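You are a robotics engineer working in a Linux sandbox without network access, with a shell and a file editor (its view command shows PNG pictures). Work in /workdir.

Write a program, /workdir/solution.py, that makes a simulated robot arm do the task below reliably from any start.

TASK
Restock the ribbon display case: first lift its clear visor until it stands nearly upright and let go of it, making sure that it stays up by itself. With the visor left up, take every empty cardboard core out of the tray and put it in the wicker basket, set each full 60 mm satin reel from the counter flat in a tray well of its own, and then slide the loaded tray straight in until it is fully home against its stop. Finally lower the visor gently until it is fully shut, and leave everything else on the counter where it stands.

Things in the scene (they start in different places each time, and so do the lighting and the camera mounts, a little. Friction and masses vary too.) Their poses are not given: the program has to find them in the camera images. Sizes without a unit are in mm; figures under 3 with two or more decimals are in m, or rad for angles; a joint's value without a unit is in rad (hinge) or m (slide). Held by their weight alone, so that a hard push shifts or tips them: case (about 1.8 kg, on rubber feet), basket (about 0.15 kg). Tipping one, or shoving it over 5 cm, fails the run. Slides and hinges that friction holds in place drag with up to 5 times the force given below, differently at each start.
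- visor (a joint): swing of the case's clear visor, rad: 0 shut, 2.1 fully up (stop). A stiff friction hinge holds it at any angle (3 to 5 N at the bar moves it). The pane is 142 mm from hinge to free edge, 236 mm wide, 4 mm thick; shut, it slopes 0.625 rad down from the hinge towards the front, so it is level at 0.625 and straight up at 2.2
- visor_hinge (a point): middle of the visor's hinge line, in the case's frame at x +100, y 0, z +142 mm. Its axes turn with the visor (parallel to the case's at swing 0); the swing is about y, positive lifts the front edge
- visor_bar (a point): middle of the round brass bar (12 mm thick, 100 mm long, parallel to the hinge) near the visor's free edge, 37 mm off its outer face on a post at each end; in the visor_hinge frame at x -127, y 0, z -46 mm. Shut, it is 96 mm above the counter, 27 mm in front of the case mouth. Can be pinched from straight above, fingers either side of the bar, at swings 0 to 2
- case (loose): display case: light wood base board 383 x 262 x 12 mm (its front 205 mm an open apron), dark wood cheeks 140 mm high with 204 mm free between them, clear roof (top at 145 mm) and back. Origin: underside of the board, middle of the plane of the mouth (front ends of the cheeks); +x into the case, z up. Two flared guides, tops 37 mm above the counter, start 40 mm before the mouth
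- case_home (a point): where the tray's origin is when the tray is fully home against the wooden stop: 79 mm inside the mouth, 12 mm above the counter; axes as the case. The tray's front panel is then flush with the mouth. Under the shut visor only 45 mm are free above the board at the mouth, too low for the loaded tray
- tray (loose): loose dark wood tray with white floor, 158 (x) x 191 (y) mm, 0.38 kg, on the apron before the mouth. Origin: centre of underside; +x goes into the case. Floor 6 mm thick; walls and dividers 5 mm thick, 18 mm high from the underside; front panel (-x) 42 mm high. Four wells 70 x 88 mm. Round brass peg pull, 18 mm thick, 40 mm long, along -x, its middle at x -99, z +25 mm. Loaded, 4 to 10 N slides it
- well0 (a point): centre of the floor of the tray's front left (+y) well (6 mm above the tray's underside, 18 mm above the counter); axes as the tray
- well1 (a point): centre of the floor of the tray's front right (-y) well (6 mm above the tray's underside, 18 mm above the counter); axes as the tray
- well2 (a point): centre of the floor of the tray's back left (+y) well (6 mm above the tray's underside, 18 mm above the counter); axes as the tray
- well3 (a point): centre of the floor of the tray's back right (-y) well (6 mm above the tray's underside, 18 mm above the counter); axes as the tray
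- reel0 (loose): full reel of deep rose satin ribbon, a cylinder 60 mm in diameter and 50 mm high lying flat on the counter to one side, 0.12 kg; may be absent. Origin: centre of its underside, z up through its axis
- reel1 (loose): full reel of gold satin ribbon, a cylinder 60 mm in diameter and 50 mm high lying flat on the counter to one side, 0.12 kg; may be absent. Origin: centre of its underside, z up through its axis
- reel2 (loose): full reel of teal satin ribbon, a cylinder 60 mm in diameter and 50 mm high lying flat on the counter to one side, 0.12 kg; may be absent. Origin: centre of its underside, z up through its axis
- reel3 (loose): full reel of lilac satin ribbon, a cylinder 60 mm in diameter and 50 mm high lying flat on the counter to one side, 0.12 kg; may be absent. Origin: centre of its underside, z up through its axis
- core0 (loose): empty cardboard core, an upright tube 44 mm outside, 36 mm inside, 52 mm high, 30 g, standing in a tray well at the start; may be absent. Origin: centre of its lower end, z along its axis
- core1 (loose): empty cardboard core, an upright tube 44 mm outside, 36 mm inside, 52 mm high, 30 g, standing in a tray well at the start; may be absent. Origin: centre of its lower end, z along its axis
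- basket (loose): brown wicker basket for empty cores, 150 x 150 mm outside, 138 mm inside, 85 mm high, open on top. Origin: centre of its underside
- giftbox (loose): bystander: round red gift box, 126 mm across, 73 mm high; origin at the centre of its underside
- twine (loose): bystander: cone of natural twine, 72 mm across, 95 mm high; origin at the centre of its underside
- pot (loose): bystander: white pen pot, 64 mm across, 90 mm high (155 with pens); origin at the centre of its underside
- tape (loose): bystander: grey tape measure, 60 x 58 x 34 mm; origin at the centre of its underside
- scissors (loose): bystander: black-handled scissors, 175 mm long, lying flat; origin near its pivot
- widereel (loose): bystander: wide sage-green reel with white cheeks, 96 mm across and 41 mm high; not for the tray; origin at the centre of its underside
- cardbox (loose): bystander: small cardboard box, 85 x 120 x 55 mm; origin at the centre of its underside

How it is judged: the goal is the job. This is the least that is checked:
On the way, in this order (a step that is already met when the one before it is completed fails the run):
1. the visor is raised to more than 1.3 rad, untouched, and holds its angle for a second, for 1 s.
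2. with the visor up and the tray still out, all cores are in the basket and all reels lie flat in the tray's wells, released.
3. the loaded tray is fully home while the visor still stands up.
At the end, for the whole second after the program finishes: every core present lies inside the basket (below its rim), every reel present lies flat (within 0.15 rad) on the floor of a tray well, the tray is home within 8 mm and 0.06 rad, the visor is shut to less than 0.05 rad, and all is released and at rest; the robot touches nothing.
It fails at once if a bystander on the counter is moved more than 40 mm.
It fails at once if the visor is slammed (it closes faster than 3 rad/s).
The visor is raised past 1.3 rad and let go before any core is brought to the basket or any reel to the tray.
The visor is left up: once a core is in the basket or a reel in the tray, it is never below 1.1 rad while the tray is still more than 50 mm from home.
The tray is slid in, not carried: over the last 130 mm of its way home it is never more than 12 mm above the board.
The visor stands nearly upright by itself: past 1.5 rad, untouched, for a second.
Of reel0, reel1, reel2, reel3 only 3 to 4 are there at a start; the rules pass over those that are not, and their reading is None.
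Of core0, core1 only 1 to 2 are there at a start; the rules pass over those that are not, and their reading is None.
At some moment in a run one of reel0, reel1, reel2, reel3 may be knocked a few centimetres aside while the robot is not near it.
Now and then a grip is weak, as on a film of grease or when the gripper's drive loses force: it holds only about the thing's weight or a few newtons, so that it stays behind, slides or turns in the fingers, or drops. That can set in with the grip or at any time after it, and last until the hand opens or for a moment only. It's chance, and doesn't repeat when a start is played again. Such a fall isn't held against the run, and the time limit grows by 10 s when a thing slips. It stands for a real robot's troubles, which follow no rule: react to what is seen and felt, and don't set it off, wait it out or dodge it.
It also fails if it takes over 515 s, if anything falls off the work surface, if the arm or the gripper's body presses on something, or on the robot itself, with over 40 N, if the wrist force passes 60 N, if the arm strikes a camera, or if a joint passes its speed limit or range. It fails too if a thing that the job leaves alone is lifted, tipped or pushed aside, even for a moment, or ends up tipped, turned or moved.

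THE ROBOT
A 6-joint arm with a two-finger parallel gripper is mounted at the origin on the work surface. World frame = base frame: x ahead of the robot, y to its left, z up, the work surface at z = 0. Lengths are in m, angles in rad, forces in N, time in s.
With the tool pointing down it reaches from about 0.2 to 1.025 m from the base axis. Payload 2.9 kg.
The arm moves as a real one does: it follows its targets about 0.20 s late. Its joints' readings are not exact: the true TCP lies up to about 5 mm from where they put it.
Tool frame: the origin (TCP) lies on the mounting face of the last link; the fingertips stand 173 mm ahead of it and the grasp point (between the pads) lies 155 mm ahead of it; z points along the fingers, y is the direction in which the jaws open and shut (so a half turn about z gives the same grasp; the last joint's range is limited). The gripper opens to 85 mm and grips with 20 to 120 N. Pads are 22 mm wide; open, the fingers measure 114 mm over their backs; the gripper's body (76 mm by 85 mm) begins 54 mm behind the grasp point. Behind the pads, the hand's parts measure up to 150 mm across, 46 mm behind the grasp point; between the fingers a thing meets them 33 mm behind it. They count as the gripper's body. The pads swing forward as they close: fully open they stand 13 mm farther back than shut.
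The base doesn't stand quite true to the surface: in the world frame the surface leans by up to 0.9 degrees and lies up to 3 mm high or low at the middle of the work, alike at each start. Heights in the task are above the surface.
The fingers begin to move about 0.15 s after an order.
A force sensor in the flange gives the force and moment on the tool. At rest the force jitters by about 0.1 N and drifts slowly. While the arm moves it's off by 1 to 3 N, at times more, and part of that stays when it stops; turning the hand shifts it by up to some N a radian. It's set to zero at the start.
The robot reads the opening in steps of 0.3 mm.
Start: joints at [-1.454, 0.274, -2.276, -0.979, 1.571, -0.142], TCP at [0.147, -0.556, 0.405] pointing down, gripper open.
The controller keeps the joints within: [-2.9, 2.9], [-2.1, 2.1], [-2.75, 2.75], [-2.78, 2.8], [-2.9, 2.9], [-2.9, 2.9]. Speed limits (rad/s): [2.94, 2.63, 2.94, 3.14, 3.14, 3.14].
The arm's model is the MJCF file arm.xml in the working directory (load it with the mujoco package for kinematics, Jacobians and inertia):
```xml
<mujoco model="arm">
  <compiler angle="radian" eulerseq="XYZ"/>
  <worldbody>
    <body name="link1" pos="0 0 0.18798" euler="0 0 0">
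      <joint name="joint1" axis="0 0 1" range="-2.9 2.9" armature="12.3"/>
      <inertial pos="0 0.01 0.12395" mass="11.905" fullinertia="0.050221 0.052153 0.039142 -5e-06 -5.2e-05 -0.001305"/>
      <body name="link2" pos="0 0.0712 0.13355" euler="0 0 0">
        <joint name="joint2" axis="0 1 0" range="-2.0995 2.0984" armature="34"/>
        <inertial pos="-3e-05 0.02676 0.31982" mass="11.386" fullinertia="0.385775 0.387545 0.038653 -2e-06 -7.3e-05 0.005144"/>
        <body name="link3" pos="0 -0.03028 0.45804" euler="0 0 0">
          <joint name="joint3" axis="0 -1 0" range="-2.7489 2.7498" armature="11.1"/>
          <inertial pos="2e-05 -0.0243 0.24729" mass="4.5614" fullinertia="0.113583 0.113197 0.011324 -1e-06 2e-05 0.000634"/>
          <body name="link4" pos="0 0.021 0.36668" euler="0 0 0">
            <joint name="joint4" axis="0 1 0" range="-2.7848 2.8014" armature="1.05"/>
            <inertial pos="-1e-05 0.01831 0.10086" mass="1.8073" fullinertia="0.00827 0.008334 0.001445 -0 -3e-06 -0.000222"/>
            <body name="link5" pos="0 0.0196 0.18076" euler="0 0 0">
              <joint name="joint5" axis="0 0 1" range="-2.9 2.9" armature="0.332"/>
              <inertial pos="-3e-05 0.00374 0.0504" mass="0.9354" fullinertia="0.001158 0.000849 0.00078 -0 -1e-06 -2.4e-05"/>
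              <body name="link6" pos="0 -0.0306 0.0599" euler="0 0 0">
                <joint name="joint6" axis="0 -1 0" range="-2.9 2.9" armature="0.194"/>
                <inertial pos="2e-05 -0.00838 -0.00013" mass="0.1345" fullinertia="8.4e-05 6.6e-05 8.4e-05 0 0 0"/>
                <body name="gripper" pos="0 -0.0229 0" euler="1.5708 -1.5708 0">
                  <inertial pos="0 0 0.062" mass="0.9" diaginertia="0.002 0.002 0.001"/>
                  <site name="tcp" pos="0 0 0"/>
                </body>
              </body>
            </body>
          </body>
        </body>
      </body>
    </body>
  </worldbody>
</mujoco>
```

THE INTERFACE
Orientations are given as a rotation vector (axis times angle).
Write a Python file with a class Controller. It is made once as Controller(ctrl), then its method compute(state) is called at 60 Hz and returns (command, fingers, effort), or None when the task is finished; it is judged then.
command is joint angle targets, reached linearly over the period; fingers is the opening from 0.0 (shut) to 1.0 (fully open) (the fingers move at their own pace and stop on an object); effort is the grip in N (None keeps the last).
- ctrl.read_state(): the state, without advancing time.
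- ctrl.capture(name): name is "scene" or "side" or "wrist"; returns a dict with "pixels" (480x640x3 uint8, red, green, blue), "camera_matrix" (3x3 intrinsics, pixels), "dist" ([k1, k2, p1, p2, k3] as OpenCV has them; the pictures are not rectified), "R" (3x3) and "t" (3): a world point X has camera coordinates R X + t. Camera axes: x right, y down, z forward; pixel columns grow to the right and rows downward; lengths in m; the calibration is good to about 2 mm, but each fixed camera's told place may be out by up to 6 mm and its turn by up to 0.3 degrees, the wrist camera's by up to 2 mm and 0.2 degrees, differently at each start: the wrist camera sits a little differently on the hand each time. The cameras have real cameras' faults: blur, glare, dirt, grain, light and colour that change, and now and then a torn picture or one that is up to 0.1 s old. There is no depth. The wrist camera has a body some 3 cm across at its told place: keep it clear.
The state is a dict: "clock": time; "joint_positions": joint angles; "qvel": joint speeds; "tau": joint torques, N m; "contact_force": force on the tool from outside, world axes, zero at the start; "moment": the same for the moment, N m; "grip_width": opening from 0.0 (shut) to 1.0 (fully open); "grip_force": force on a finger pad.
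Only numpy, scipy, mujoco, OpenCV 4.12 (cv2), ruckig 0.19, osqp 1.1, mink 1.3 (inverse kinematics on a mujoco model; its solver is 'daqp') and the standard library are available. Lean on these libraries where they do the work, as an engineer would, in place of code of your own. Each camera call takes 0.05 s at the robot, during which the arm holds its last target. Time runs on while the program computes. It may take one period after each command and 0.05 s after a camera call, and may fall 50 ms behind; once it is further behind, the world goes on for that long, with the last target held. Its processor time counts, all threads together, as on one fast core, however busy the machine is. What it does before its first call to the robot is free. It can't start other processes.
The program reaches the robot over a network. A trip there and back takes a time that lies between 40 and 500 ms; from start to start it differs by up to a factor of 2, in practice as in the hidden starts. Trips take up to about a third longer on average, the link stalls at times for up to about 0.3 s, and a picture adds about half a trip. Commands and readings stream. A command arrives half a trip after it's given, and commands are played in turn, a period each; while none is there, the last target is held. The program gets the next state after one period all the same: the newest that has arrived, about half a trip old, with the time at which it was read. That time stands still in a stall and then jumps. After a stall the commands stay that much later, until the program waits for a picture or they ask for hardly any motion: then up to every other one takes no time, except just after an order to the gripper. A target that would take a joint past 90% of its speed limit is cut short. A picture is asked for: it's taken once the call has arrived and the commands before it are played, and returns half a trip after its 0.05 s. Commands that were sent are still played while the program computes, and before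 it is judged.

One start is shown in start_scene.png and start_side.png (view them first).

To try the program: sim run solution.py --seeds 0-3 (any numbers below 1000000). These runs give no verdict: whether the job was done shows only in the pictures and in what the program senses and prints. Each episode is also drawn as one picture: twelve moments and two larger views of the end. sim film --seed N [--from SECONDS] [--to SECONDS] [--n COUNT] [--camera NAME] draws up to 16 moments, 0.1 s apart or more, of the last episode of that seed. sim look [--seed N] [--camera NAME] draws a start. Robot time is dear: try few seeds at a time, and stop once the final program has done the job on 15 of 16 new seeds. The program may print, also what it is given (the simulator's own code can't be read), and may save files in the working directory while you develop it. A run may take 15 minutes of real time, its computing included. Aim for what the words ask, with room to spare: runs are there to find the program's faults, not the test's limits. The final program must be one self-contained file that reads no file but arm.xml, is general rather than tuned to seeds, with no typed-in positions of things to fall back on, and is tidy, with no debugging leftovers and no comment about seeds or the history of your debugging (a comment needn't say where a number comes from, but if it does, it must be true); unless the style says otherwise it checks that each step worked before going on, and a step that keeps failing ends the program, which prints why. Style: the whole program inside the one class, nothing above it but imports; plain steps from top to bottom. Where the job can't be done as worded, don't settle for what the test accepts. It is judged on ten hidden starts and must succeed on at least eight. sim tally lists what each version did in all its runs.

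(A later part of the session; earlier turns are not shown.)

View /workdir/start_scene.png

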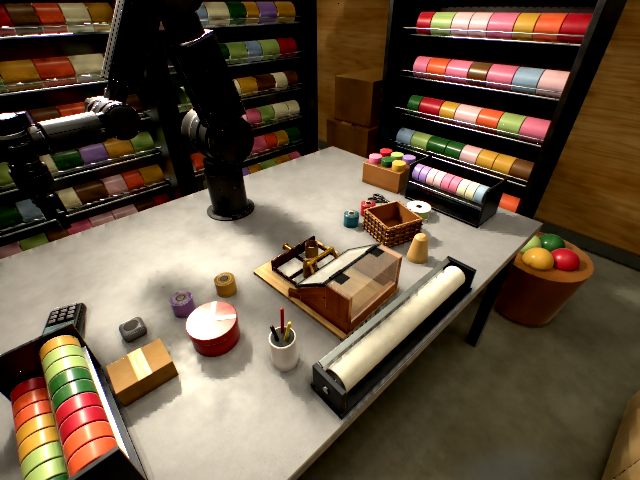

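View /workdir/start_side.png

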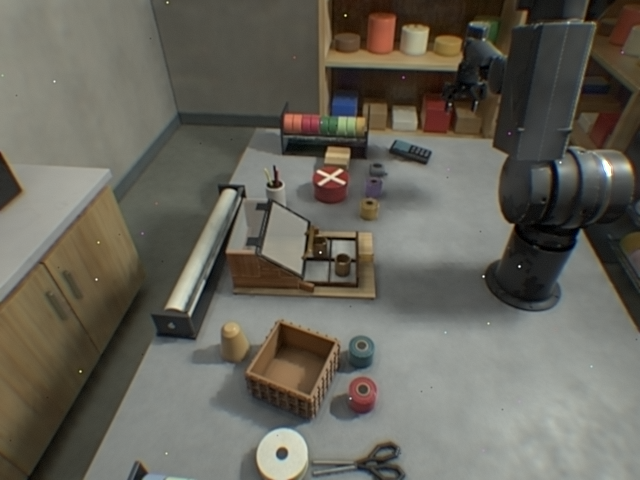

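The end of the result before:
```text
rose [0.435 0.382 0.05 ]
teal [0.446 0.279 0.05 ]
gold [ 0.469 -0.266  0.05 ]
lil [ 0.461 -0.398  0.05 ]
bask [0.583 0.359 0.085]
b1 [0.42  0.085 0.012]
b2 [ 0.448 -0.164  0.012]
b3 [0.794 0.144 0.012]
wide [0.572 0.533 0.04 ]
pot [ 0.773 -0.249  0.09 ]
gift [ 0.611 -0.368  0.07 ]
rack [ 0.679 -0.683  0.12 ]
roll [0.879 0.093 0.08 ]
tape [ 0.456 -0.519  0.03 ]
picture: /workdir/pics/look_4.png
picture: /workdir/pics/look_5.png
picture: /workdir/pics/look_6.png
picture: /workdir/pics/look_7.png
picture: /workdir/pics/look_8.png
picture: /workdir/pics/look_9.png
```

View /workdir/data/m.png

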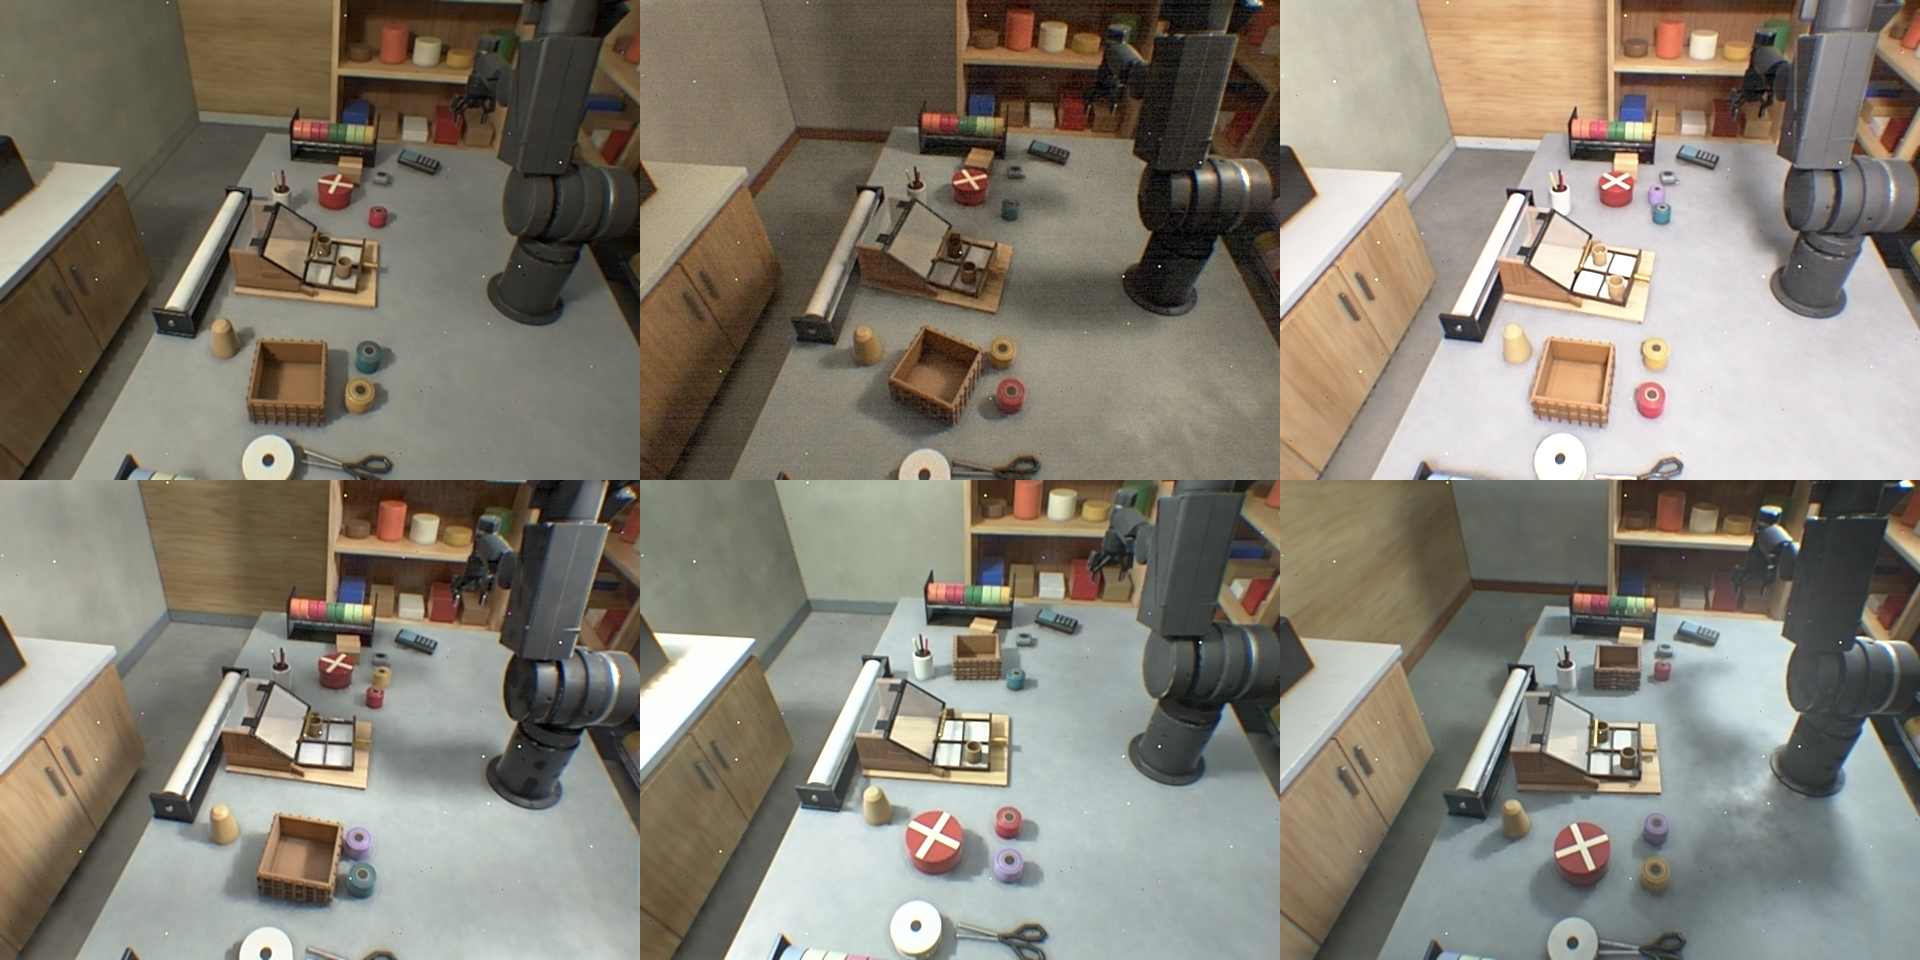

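```bash
cd /workdir; cat > dev/p1.py <<'E'
import numpy as np, mujoco, pickle, mink, time, os
from scipy.spatial.transform import Rotation as Rot
np.set_printoptions(precision=4,suppress=True)
class Controller:
    def __init__(s,ctrl):
        s.c=ctrl
        s.m=mujoco.MjModel.from_xml_path('arm.xml'); s.cfg=mink.Configuration(s.m)
        s.task=mink.FrameTask('tcp','site',1.0,1.0,lm_damping=1e-3)
        s.g=s.run(); s.shots=[]; s.f=1.0
    def ik(s,p,R,q):
        s.cfg.update(q); s.task.set_target(mink.SE3.from_rotation_and_translation(mink.SO3.from_matrix(R),p-R[:,2]*.155))
        for i in range(50):
            v=mink.solve_ik(s.cfg,[s.task],1.0,'daqp',1e-6); v*=min(1,.3/max(abs(v).max(),1e-9)); s.cfg.integrate_inplace(v,1.0)
            if abs(v).max()<1e-5: break
        return s.cfg.q.copy()
    def go(s,p,yaw=0,tilt=0):
        R=(Rot.from_euler('z',yaw)*Rot.from_euler('y',-tilt)).as_matrix()@np.diag([1,-1,-1.])
        q=s.ik(np.array(p),R,s.q); T=max(1.0,abs(q-s.q).max()*1.6); q0=s.q
        n=int(T*60)
        for i in range(1,n+1):
            u=i/n; s.q=q0+(q-q0)*(10*u**3-15*u**4+6*u**5); yield
        for i in range(40): yield
        print(p,q,np.array(s.st['joint_positions'])-q,s.st['contact_force'])
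    def snap(s,n='wrist'):
        c=s.c.capture(n); c['q']=np.array(s.c.read_state()['joint_positions']); c['name']=n; s.shots.append(c)
    def run(s):
        s.q=np.array(s.st['joint_positions'])
        s.snap('scene'); s.snap('side')
        for p,yaw,tilt in [((.46,-.36,.42),0,.31),((.50,0,.42),0,.31),((.46,.36,.42),0,.31),((.40,.33,.17),0,.31),((.52,0,.22),0,.0),((.47,0,.2),0,.31),((.58,0,.22),0,.31),((.6,0,.22),1.57,0),((.40,-.33,.17),0,.31)]:
            yield from s.go(p,yaw,tilt); s.snap()
        pickle.dump(s.shots,open(f'data/shots_{int(time.time()*1000)}_{os.getpid()}.pkl','wb'))
    def compute(s,st):
        s.st=st
        try: next(s.g)
        except StopIteration: return None
        return s.q,s.f,40
E
time sim run dev/p1.py --seeds 1-5; ls data
```

```text
seed 1: ran (28.98 s)
  peaks (forces smoothed over 0.04 s; joint_speed as a share of its limit): {'wrist_N': 1.68, 'joint_speed': 0.38}
  printed:
    (0.46, -0.36, 0.42) [-0.8902 -0.0182 -2.1938 -0.8037  1.8102 -0.8662] [-0.0061  0.0048 -0.0019 -0.0039 -0.0047  0.0112] [0.6227 7.9583 1.9297]
    (0.5, 0, 0.42) [-0.1879 -0.2002 -2.4285 -0.9624  1.6278 -0.1791] [-0.0054  0.0005  0.0079  0.0059  0.0062 -0.0124] [0.2176 8.0695 1.591 ]
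    (0.46, 0.36, 0.42) [ 0.5845  0.0125 -2.2124 -0.9151  1.4017  0.5622] [-0.0048 -0.0086 -0.0068 -0.0046  0.0024 -0.0078] [0.1075 7.9461 2.2088]
    (0.4, 0.33, 0.17) [ 0.6019  0.7155 -2.6155 -2.0183  1.3972  0.5793] [ 0.     -0.002   0.004   0.006   0.0002 -0.    ] [0.9239 8.0723 1.7599]
    (0.52, 0, 0.22) [-0.1574  0.2707 -2.4482 -1.148   1.5708 -0.1574] [ 0.0064  0.0073 -0.0056 -0.0087 -0.0044  0.0083] [ 1.8504  8.0609 -0.5729]
    (0.47, 0, 0.2) [-0.1942  0.676  -2.7489 -2.1589  1.6296 -0.1852] [ 0.     -0.0059  0.0044  0.0068 -0.0003  0.0002] [1.0456 7.8891 1.5549]
    (0.58, 0, 0.22) [-0.1585  0.5559 -2.4798 -1.7712  1.619  -0.1511] [-0.0044  0.0069 -0.0063 -0.0084  0.0038 -0.0045] [0.3866 7.8802 1.399 ]
    (0.6, 0, 0.22) [-0.1363  0.3828 -2.2372 -1.0492  1.5708 -1.7063] [ 0.      0.0003 -0.0005 -0.0012  0.0001  0.0032] [-6.1466 11.7838 -0.2074]
    (0.4, -0.33, 0.17) [-0.9497  0.643  -2.6274 -1.8839  1.8215 -0.9264] [ 0.0069 -0.0078  0.0066  0.0092 -0.0051 -0.0093] [0.6997 8.044  1.8955]
seed 2: ran (28.71 s)
  peaks (forces smoothed over 0.04 s; joint_speed as a share of its limit): {'wrist_N': 1.68, 'joint_speed': 0.38}
  printed:
    (0.46, -0.36, 0.42) [-0.8902 -0.0182 -2.1938 -0.8037  1.8102 -0.8662] [-0.005   0.0043 -0.0017 -0.0032 -0.0039  0.009 ] [-0.6939  2.6075  0.4971]
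    (0.5, 0, 0.42) [-0.1879 -0.2002 -2.4285 -0.9624  1.6278 -0.1791] [-0.0047  0.0005  0.0072  0.0053  0.0056 -0.0109] [-1.1349  2.8207  0.6861]
    (0.46, 0.36, 0.42) [ 0.5845  0.0125 -2.2124 -0.9151  1.4017  0.5622] [-0.0042 -0.0082 -0.0062 -0.0042  0.002  -0.0066] [-1.2539  2.9776  0.3383]
    (0.4, 0.33, 0.17) [ 0.6019  0.7155 -2.6155 -2.0183  1.3972  0.5793] [ 0.     -0.002   0.0036  0.0052  0.0002 -0.    ] [-0.837   2.5992  0.5449]
    (0.52, 0, 0.22) [-0.1574  0.2707 -2.4482 -1.148   1.5708 -0.1574] [ 0.0057  0.0068 -0.005  -0.0076 -0.004   0.0072] [-0.6632  2.7764 -0.5581]
    (0.47, 0, 0.2) [-0.1942  0.676  -2.7489 -2.1589  1.6296 -0.1852] [ 0.     -0.0054  0.004   0.0059 -0.0003  0.0001] [-0.7116  2.9079  0.319 ]
    (0.58, 0, 0.22) [-0.1585  0.5559 -2.4798 -1.7712  1.619  -0.1511] [-0.004   0.0063 -0.0058 -0.0073  0.0035 -0.0042] [-1.2401  2.6143  0.1988]
    (0.6, 0, 0.22) [-0.1363  0.3828 -2.2372 -1.0492  1.5708 -1.7063] [ 0.      0.0003 -0.0005 -0.001   0.0001  0.0028] [-4.2062  2.4359 -0.3316]
    (0.4, -0.33, 0.17) [-0.9497  0.643  -2.6274 -1.8839  1.8215 -0.9264] [ 0.0062 -0.0072  0.006   0.008  -0.0046 -0.0082] [-0.7662  3.1254  0.5098]
seed 3: ran (28.92 s)
  peaks (forces smoothed over 0.04 s; joint_speed as a share of its limit): {'wrist_N': 1.68, 'joint_speed': 0.38}
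  printed:
    (0.46, -0.36, 0.42) [-0.8902 -0.0182 -2.1938 -0.8037  1.8102 -0.8662] [-0.0053  0.0044 -0.0018 -0.0034 -0.0041  0.0097] [-2.8367  0.3414 -0.8276]
    (0.5, 0, 0.42) [-0.1879 -0.2002 -2.4285 -0.9624  1.6278 -0.1791] [-0.0054  0.0005  0.0077  0.0059  0.0062 -0.0123] [-2.5266  0.1771 -0.3123]
    (0.46, 0.36, 0.42) [ 0.5845  0.0125 -2.2124 -0.9151  1.4017  0.5622] [-0.0049 -0.0092 -0.0068 -0.0045  0.0024 -0.0078] [-2.3903 -0.0231 -0.4986]
    (0.4, 0.33, 0.17) [ 0.6019  0.7155 -2.6155 -2.0183  1.3972  0.5793] [ 0.     -0.002   0.004   0.006   0.0002 -0.    ] [-2.4264  0.0991 -0.8446]
    (0.52, 0, 0.22) [-0.1574  0.2707 -2.4482 -1.148   1.5708 -0.1574] [ 0.0063  0.0073 -0.0056 -0.0087 -0.0044  0.0083] [-2.3349  0.0722 -0.322 ]
    (0.47, 0, 0.2) [-0.1942  0.676  -2.7489 -2.1589  1.6296 -0.1852] [ 0.     -0.0058  0.0044  0.0068 -0.0003  0.0001] [-2.5413  0.2677 -0.5382]
    (0.58, 0, 0.22) [-0.1585  0.5559 -2.4798 -1.7712  1.619  -0.1511] [-0.0043  0.0067 -0.0061 -0.0083  0.0038 -0.0045] [-2.2081  0.0152 -0.5078]
    (0.6, 0, 0.22) [-0.1363  0.3828 -2.2372 -1.0492  1.5708 -1.7063] [ 0.      0.0004 -0.0006 -0.0012  0.0001  0.0032] [-3.0292 -2.4322 -0.3659]
    (0.4, -0.33, 0.17) [-0.9497  0.643  -2.6274 -1.8839  1.8215 -0.9264] [ 0.0069 -0.0078  0.0066  0.0092 -0.0051 -0.0094] [-2.1209 -0.1752 -0.1256]
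seed 4: ran (26.22 s)
  peaks (forces smoothed over 0.04 s; joint_speed as a share of its limit): {'wrist_N': 1.68, 'joint_speed': 0.38}
  printed:
    (0.46, -0.36, 0.42) [-0.8902 -0.0182 -2.1938 -0.8037  1.8102 -0.8662] [-0.003   0.0032 -0.0009 -0.001  -0.0013  0.0024] [ 4.7664 -1.7852  0.2435]
    (0.5, 0, 0.42) [-0.1879 -0.2002 -2.4285 -0.9624  1.6278 -0.1791] [-0.0029  0.0005  0.0031  0.0023  0.0023 -0.0033] [ 5.1773 -1.446   0.2634]
    (0.46, 0.36, 0.42) [ 0.5845  0.0125 -2.2124 -0.9151  1.4017  0.5622] [-0.0027 -0.0036 -0.0025 -0.002   0.0004 -0.0014] [ 5.1697 -1.6156  0.4739]
    (0.4, 0.33, 0.17) [ 0.6019  0.7155 -2.6155 -2.0183  1.3972  0.5793] [-0.     -0.002   0.0017  0.0015  0.0002  0.    ] [ 4.6193 -1.5632  0.2355]
    (0.52, 0, 0.22) [-0.1574  0.2707 -2.4482 -1.148   1.5708 -0.1574] [ 0.0032  0.0036 -0.002  -0.0022 -0.0017  0.0023] [ 6.0619 -1.4251 -0.0479]
    (0.47, 0, 0.2) [-0.1942  0.676  -2.7489 -2.1589  1.6296 -0.1852] [ 0.0001 -0.0025  0.0017  0.0017 -0.0001  0.    ] [ 5.0395 -1.7104  0.7567]
    (0.58, 0, 0.22) [-0.1585  0.5559 -2.4798 -1.7712  1.619  -0.1511] [-0.0015  0.0026 -0.0029 -0.0021  0.0018 -0.002 ] [ 5.0608 -1.8274  0.1329]
    (0.6, 0, 0.22) [-0.1363  0.3828 -2.2372 -1.0492  1.5708 -1.7063] [ 0.      0.0003 -0.0002 -0.0002  0.      0.0008] [8.6487 4.8163 0.0858]
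    (0.4, -0.33, 0.17) [-0.9497  0.643  -2.6274 -1.8839  1.8215 -0.9264] [ 0.0036 -0.0033  0.0027  0.0024 -0.0018 -0.0025] [ 5.1423 -1.5577  0.7126]
seed 5: ran (27.86 s)
  peaks (forces smoothed over 0.04 s; joint_speed as a share of its limit): {'wrist_N': 1.68, 'joint_speed': 0.38}
  printed:
    (0.46, -0.36, 0.42) [-0.8902 -0.0182 -2.1938 -0.8037  1.8102 -0.8662] [-0.0038  0.0038 -0.0014 -0.0021 -0.0027  0.0057] [-3.9523 -3.9631 -1.6069]
    (0.5, 0, 0.42) [-0.1879 -0.2002 -2.4285 -0.9624  1.6278 -0.1791] [-0.0034  0.0005  0.0055  0.004   0.0041 -0.0072] [-4.642  -4.3395 -1.8648]
    (0.46, 0.36, 0.42) [ 0.5845  0.0125 -2.2124 -0.9151  1.4017  0.5622] [-0.0032 -0.0066 -0.0046 -0.0033  0.0012 -0.004 ] [-4.4437 -3.9496 -1.454 ]
    (0.4, 0.33, 0.17) [ 0.6019  0.7155 -2.6155 -2.0183  1.3972  0.5793] [ 0.     -0.0019  0.0027  0.0033  0.0002  0.    ] [-4.2858 -3.8301 -1.6446]
    (0.52, 0, 0.22) [-0.1574  0.2707 -2.4482 -1.148   1.5708 -0.1574] [ 0.0044  0.0054 -0.0036 -0.005  -0.0029  0.0048] [-2.2675 -3.8583 -0.1164]
    (0.47, 0, 0.2) [-0.1942  0.676  -2.7489 -2.1589  1.6296 -0.1852] [ 0.     -0.0041  0.0029  0.0039 -0.0002  0.0001] [-4.4474 -4.2543 -0.8355]
    (0.58, 0, 0.22) [-0.1585  0.5559 -2.4798 -1.7712  1.619  -0.1511] [-0.0029  0.0047 -0.0046 -0.0048  0.0028 -0.0032] [-4.9995 -4.1455 -1.6558]
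    (0.6, 0, 0.22) [-0.1363  0.3828 -2.2372 -1.0492  1.5708 -1.7063] [ 0.      0.0003 -0.0004 -0.0006  0.      0.0018] [ 1.7258 -7.7112 -0.4442]
    (0.4, -0.33, 0.17) [-0.9497  0.643  -2.6274 -1.8839  1.8215 -0.9264] [ 0.0049 -0.0056  0.0045  0.0053 -0.0033 -0.0054] [-4.1311 -3.8305 -1.2262]
seed 1 drawn, picture: /workdir/pics/film_6_1.png
seed 2 drawn, picture: /workdir/pics/film_6_2.png
seed 3 drawn, picture: /workdir/pics/film_6_3.png
seed 4 drawn, picture: /workdir/pics/film_6_4.png
seed 5 drawn, picture: /workdir/pics/film_6_5.png
5 run
m.png
shots_1799218005260_2243.pkl
shots_1799218007112_2242.pkl
shots_1799218007467_2244.pkl
shots_1799218007828_2239.pkl
shots_1799218033199_4447.pkl

real	1m1.465s
user	0m0.017s
sys	0m0.012s
```

```bash
cd /workdir; cat > dev/mont.py <<'E'
import pickle,glob,cv2,numpy as np,sys
def mont(I,c,out):
    I=list(I)
    while len(I)%c: I.append(np.zeros_like(I[0]))
    cv2.imwrite(out,np.vstack([np.hstack(I[i:i+c]) for i in range(0,len(I),c)])[:,:,::-1])
if __name__=='__main__':
  for k,f in enumerate(sorted(glob.glob('data/shots_*'))):
    S=pickle.load(open(f,'rb')); mont([s['pixels'] for s in S[2:]],3,f'data/m{k}.png')
E
python dev/mont.py
```

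View /workdir/data/m0.png

View /workdir/data/m1.png

View /workdir/data/m4.png

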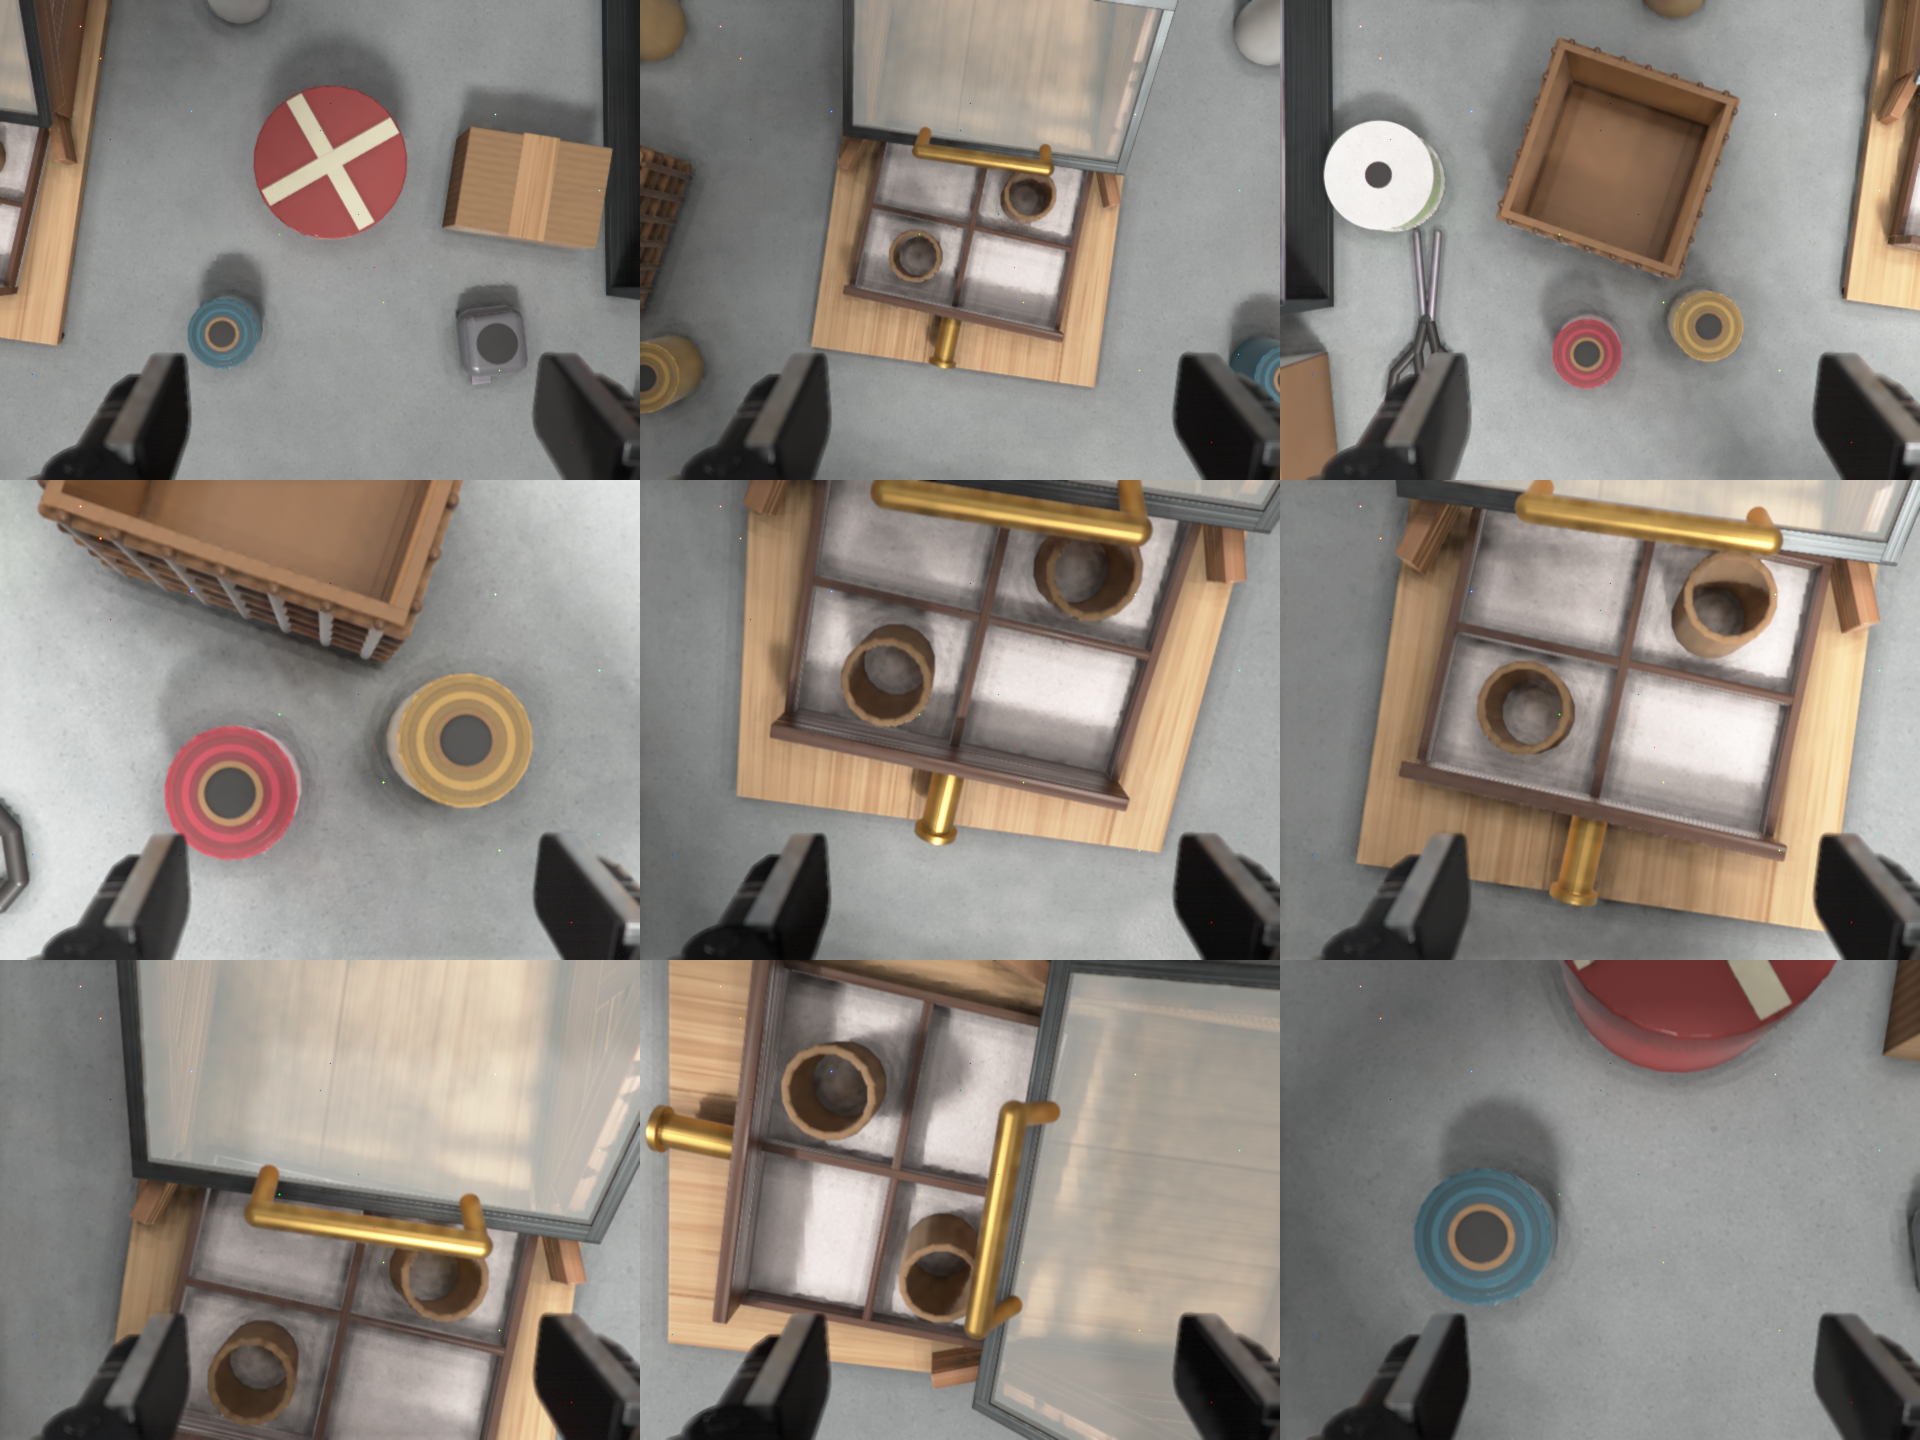

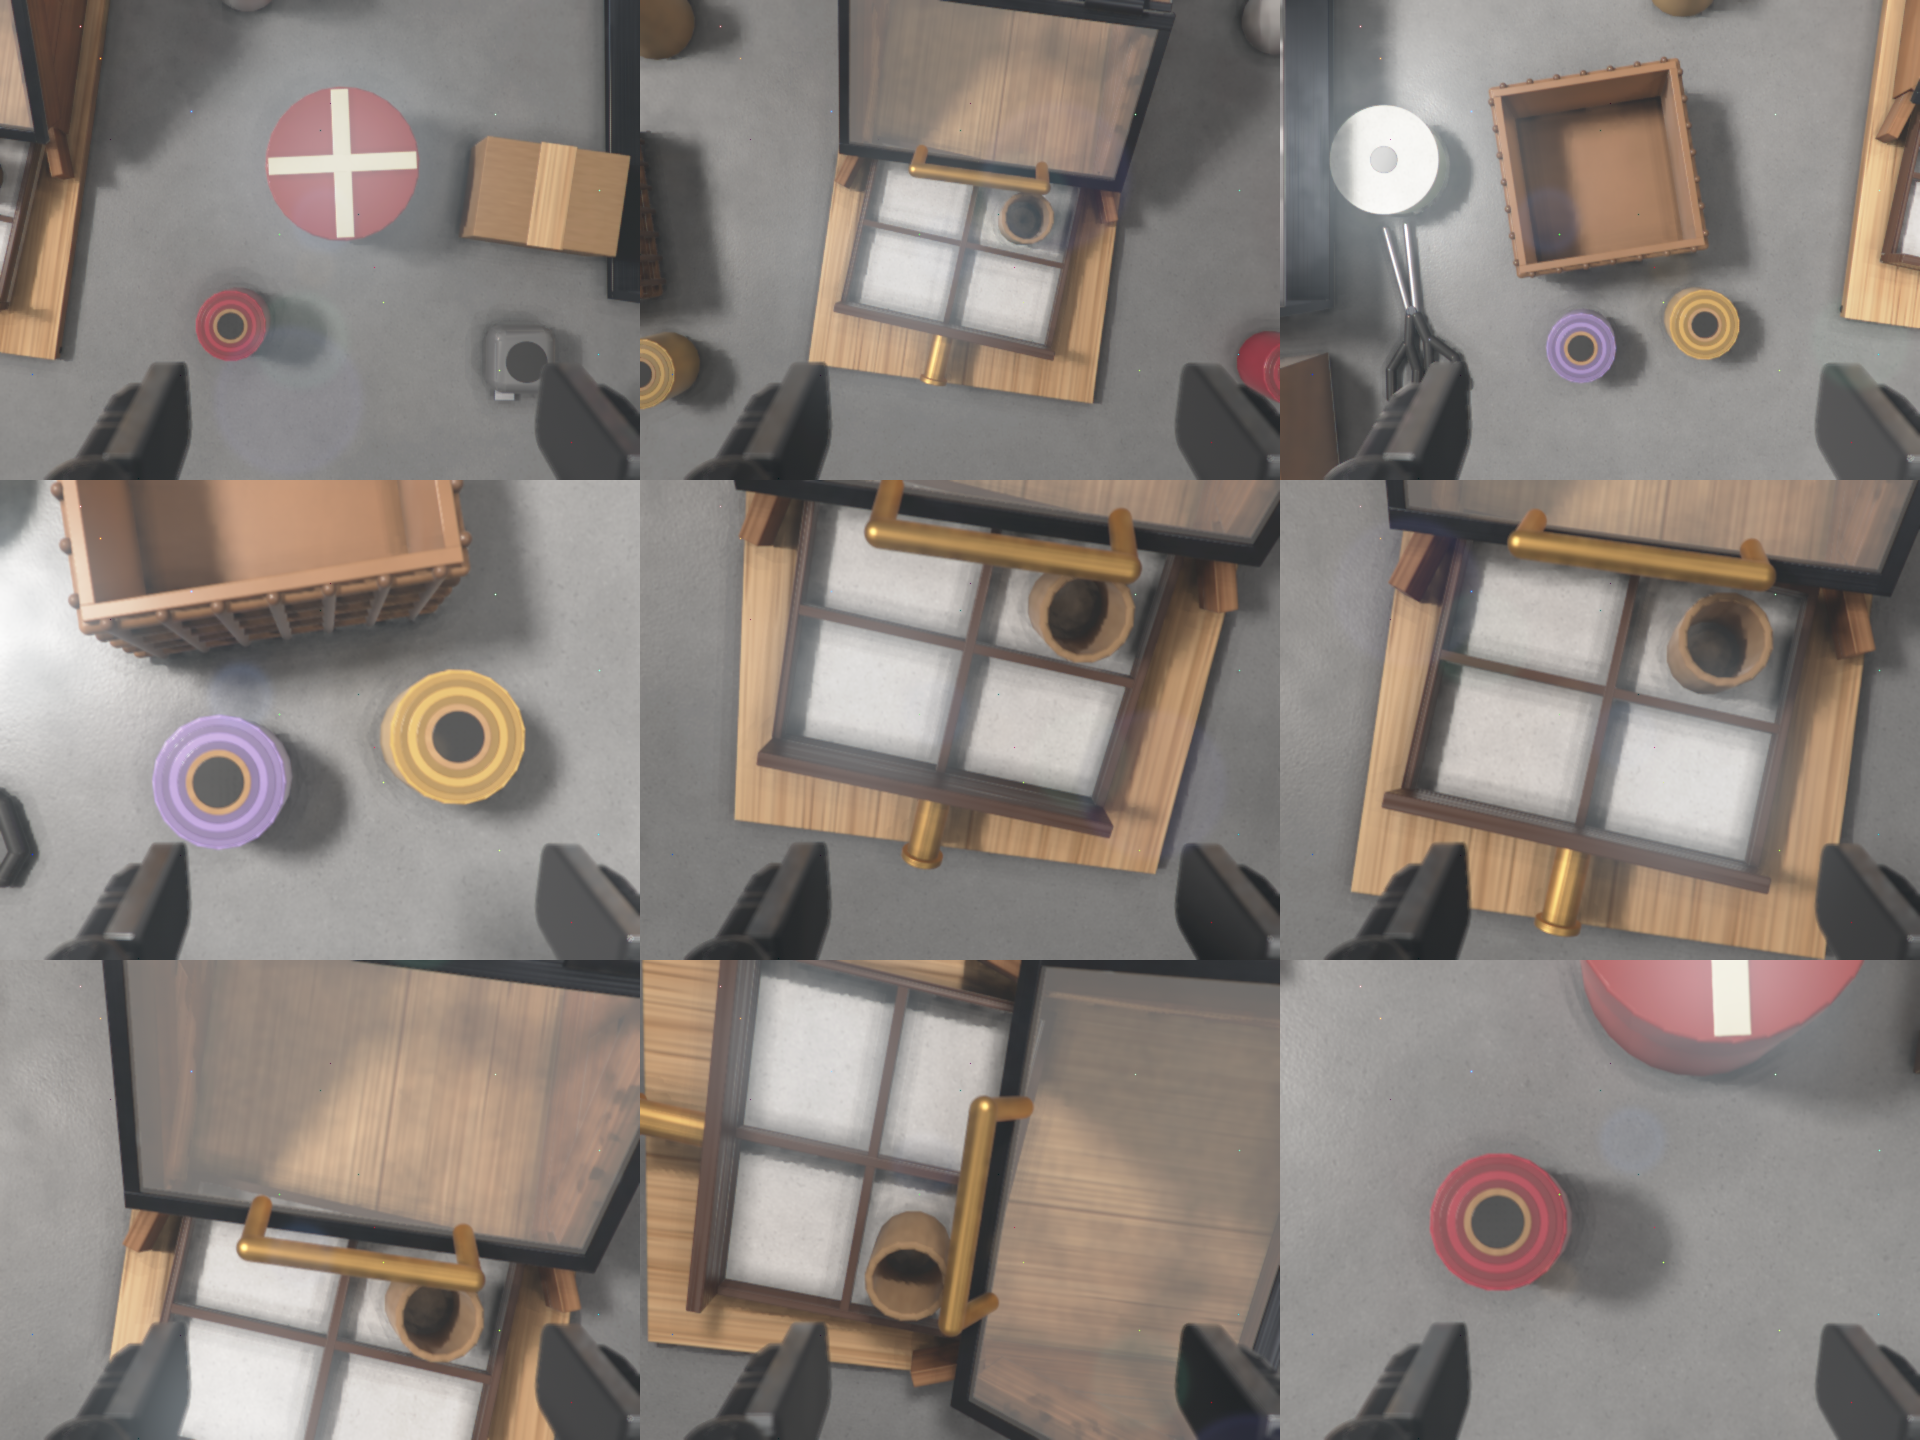

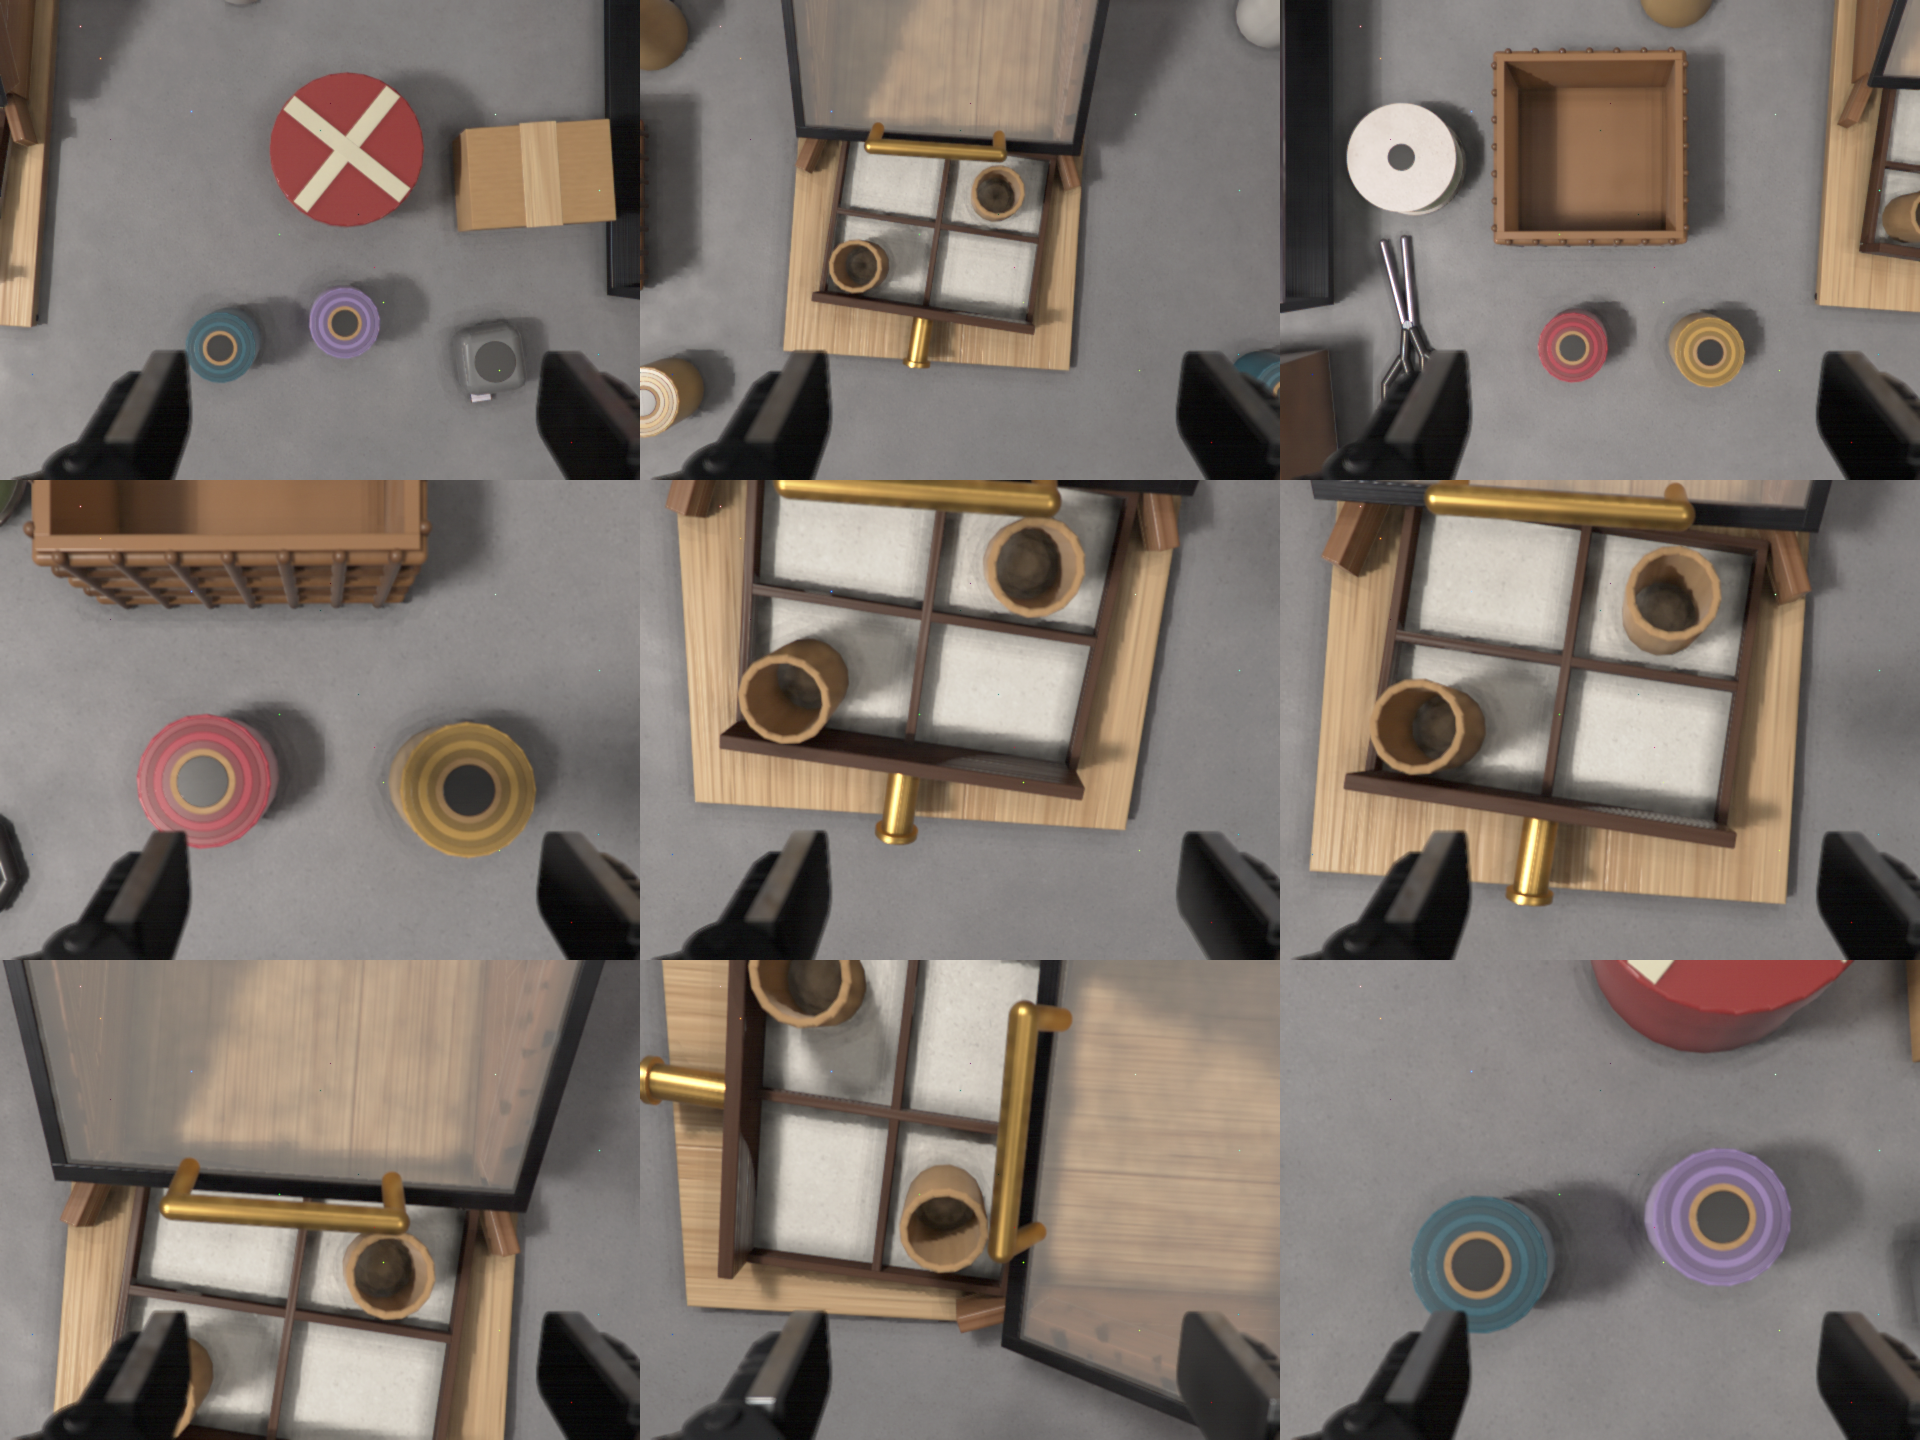

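```bash
cd /workdir; cat > dev/chk.py <<'E'
import pickle,glob,cv2,numpy as np,mujoco
from mont import mont
from scipy.spatial.transform import Rotation as Rot
np.set_printoptions(precision=4,suppress=True)
m=mujoco.MjModel.from_xml_path('arm.xml');d=mujoco.MjData(m)
F=sorted(glob.glob('data/shots_*'))
for f in F[:3]:
    S=pickle.load(open(f,'rb'))
    for c in S[2:7]:
        d.qpos[:]=c['q'];mujoco.mj_kinematics(m,d);p=d.site_xpos[0];R=d.site_xmat[0].reshape(3,3)
        print(R.T@(-c['R'].T@c['t']-p),Rot.from_matrix(R.T@c['R'].T).as_rotvec(),c['camera_matrix'][0],c['dist'][0])
def plan(c,z,cx,cy,h,res):
    a=np.arange(h,-h,-res);X,Y=np.meshgrid(cx+a,cy+a,indexing='ij')
    P=np.stack([X,Y,X*0+z],-1).reshape(-1,3)
    uv=cv2.projectPoints(P,cv2.Rodrigues(c['R'])[0],c['t'],c['camera_matrix'],np.array(c['dist']))[0].reshape(len(a),len(a),2).astype('f')
    return cv2.remap(c['pixels'],uv,None,cv2.INTER_CUBIC)
S=pickle.load(open(F[4],'rb'))
mont([plan(S[7],.03,.52,0,.16,.00033333),plan(S[10],.05,.46,-.32,.16,.00033333)],2,'data/m.png')
E
PYTHONPATH=dev python dev/chk.py
```

View /workdir/data/m.png

```text
Traceback (most recent call last):
  File "/workdir/dev/chk.py", line 1, in <module>
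    import pickle,glob,cv2,numpy as np,mujoco
ModuleNotFoundError: No module named 'cv2'
```

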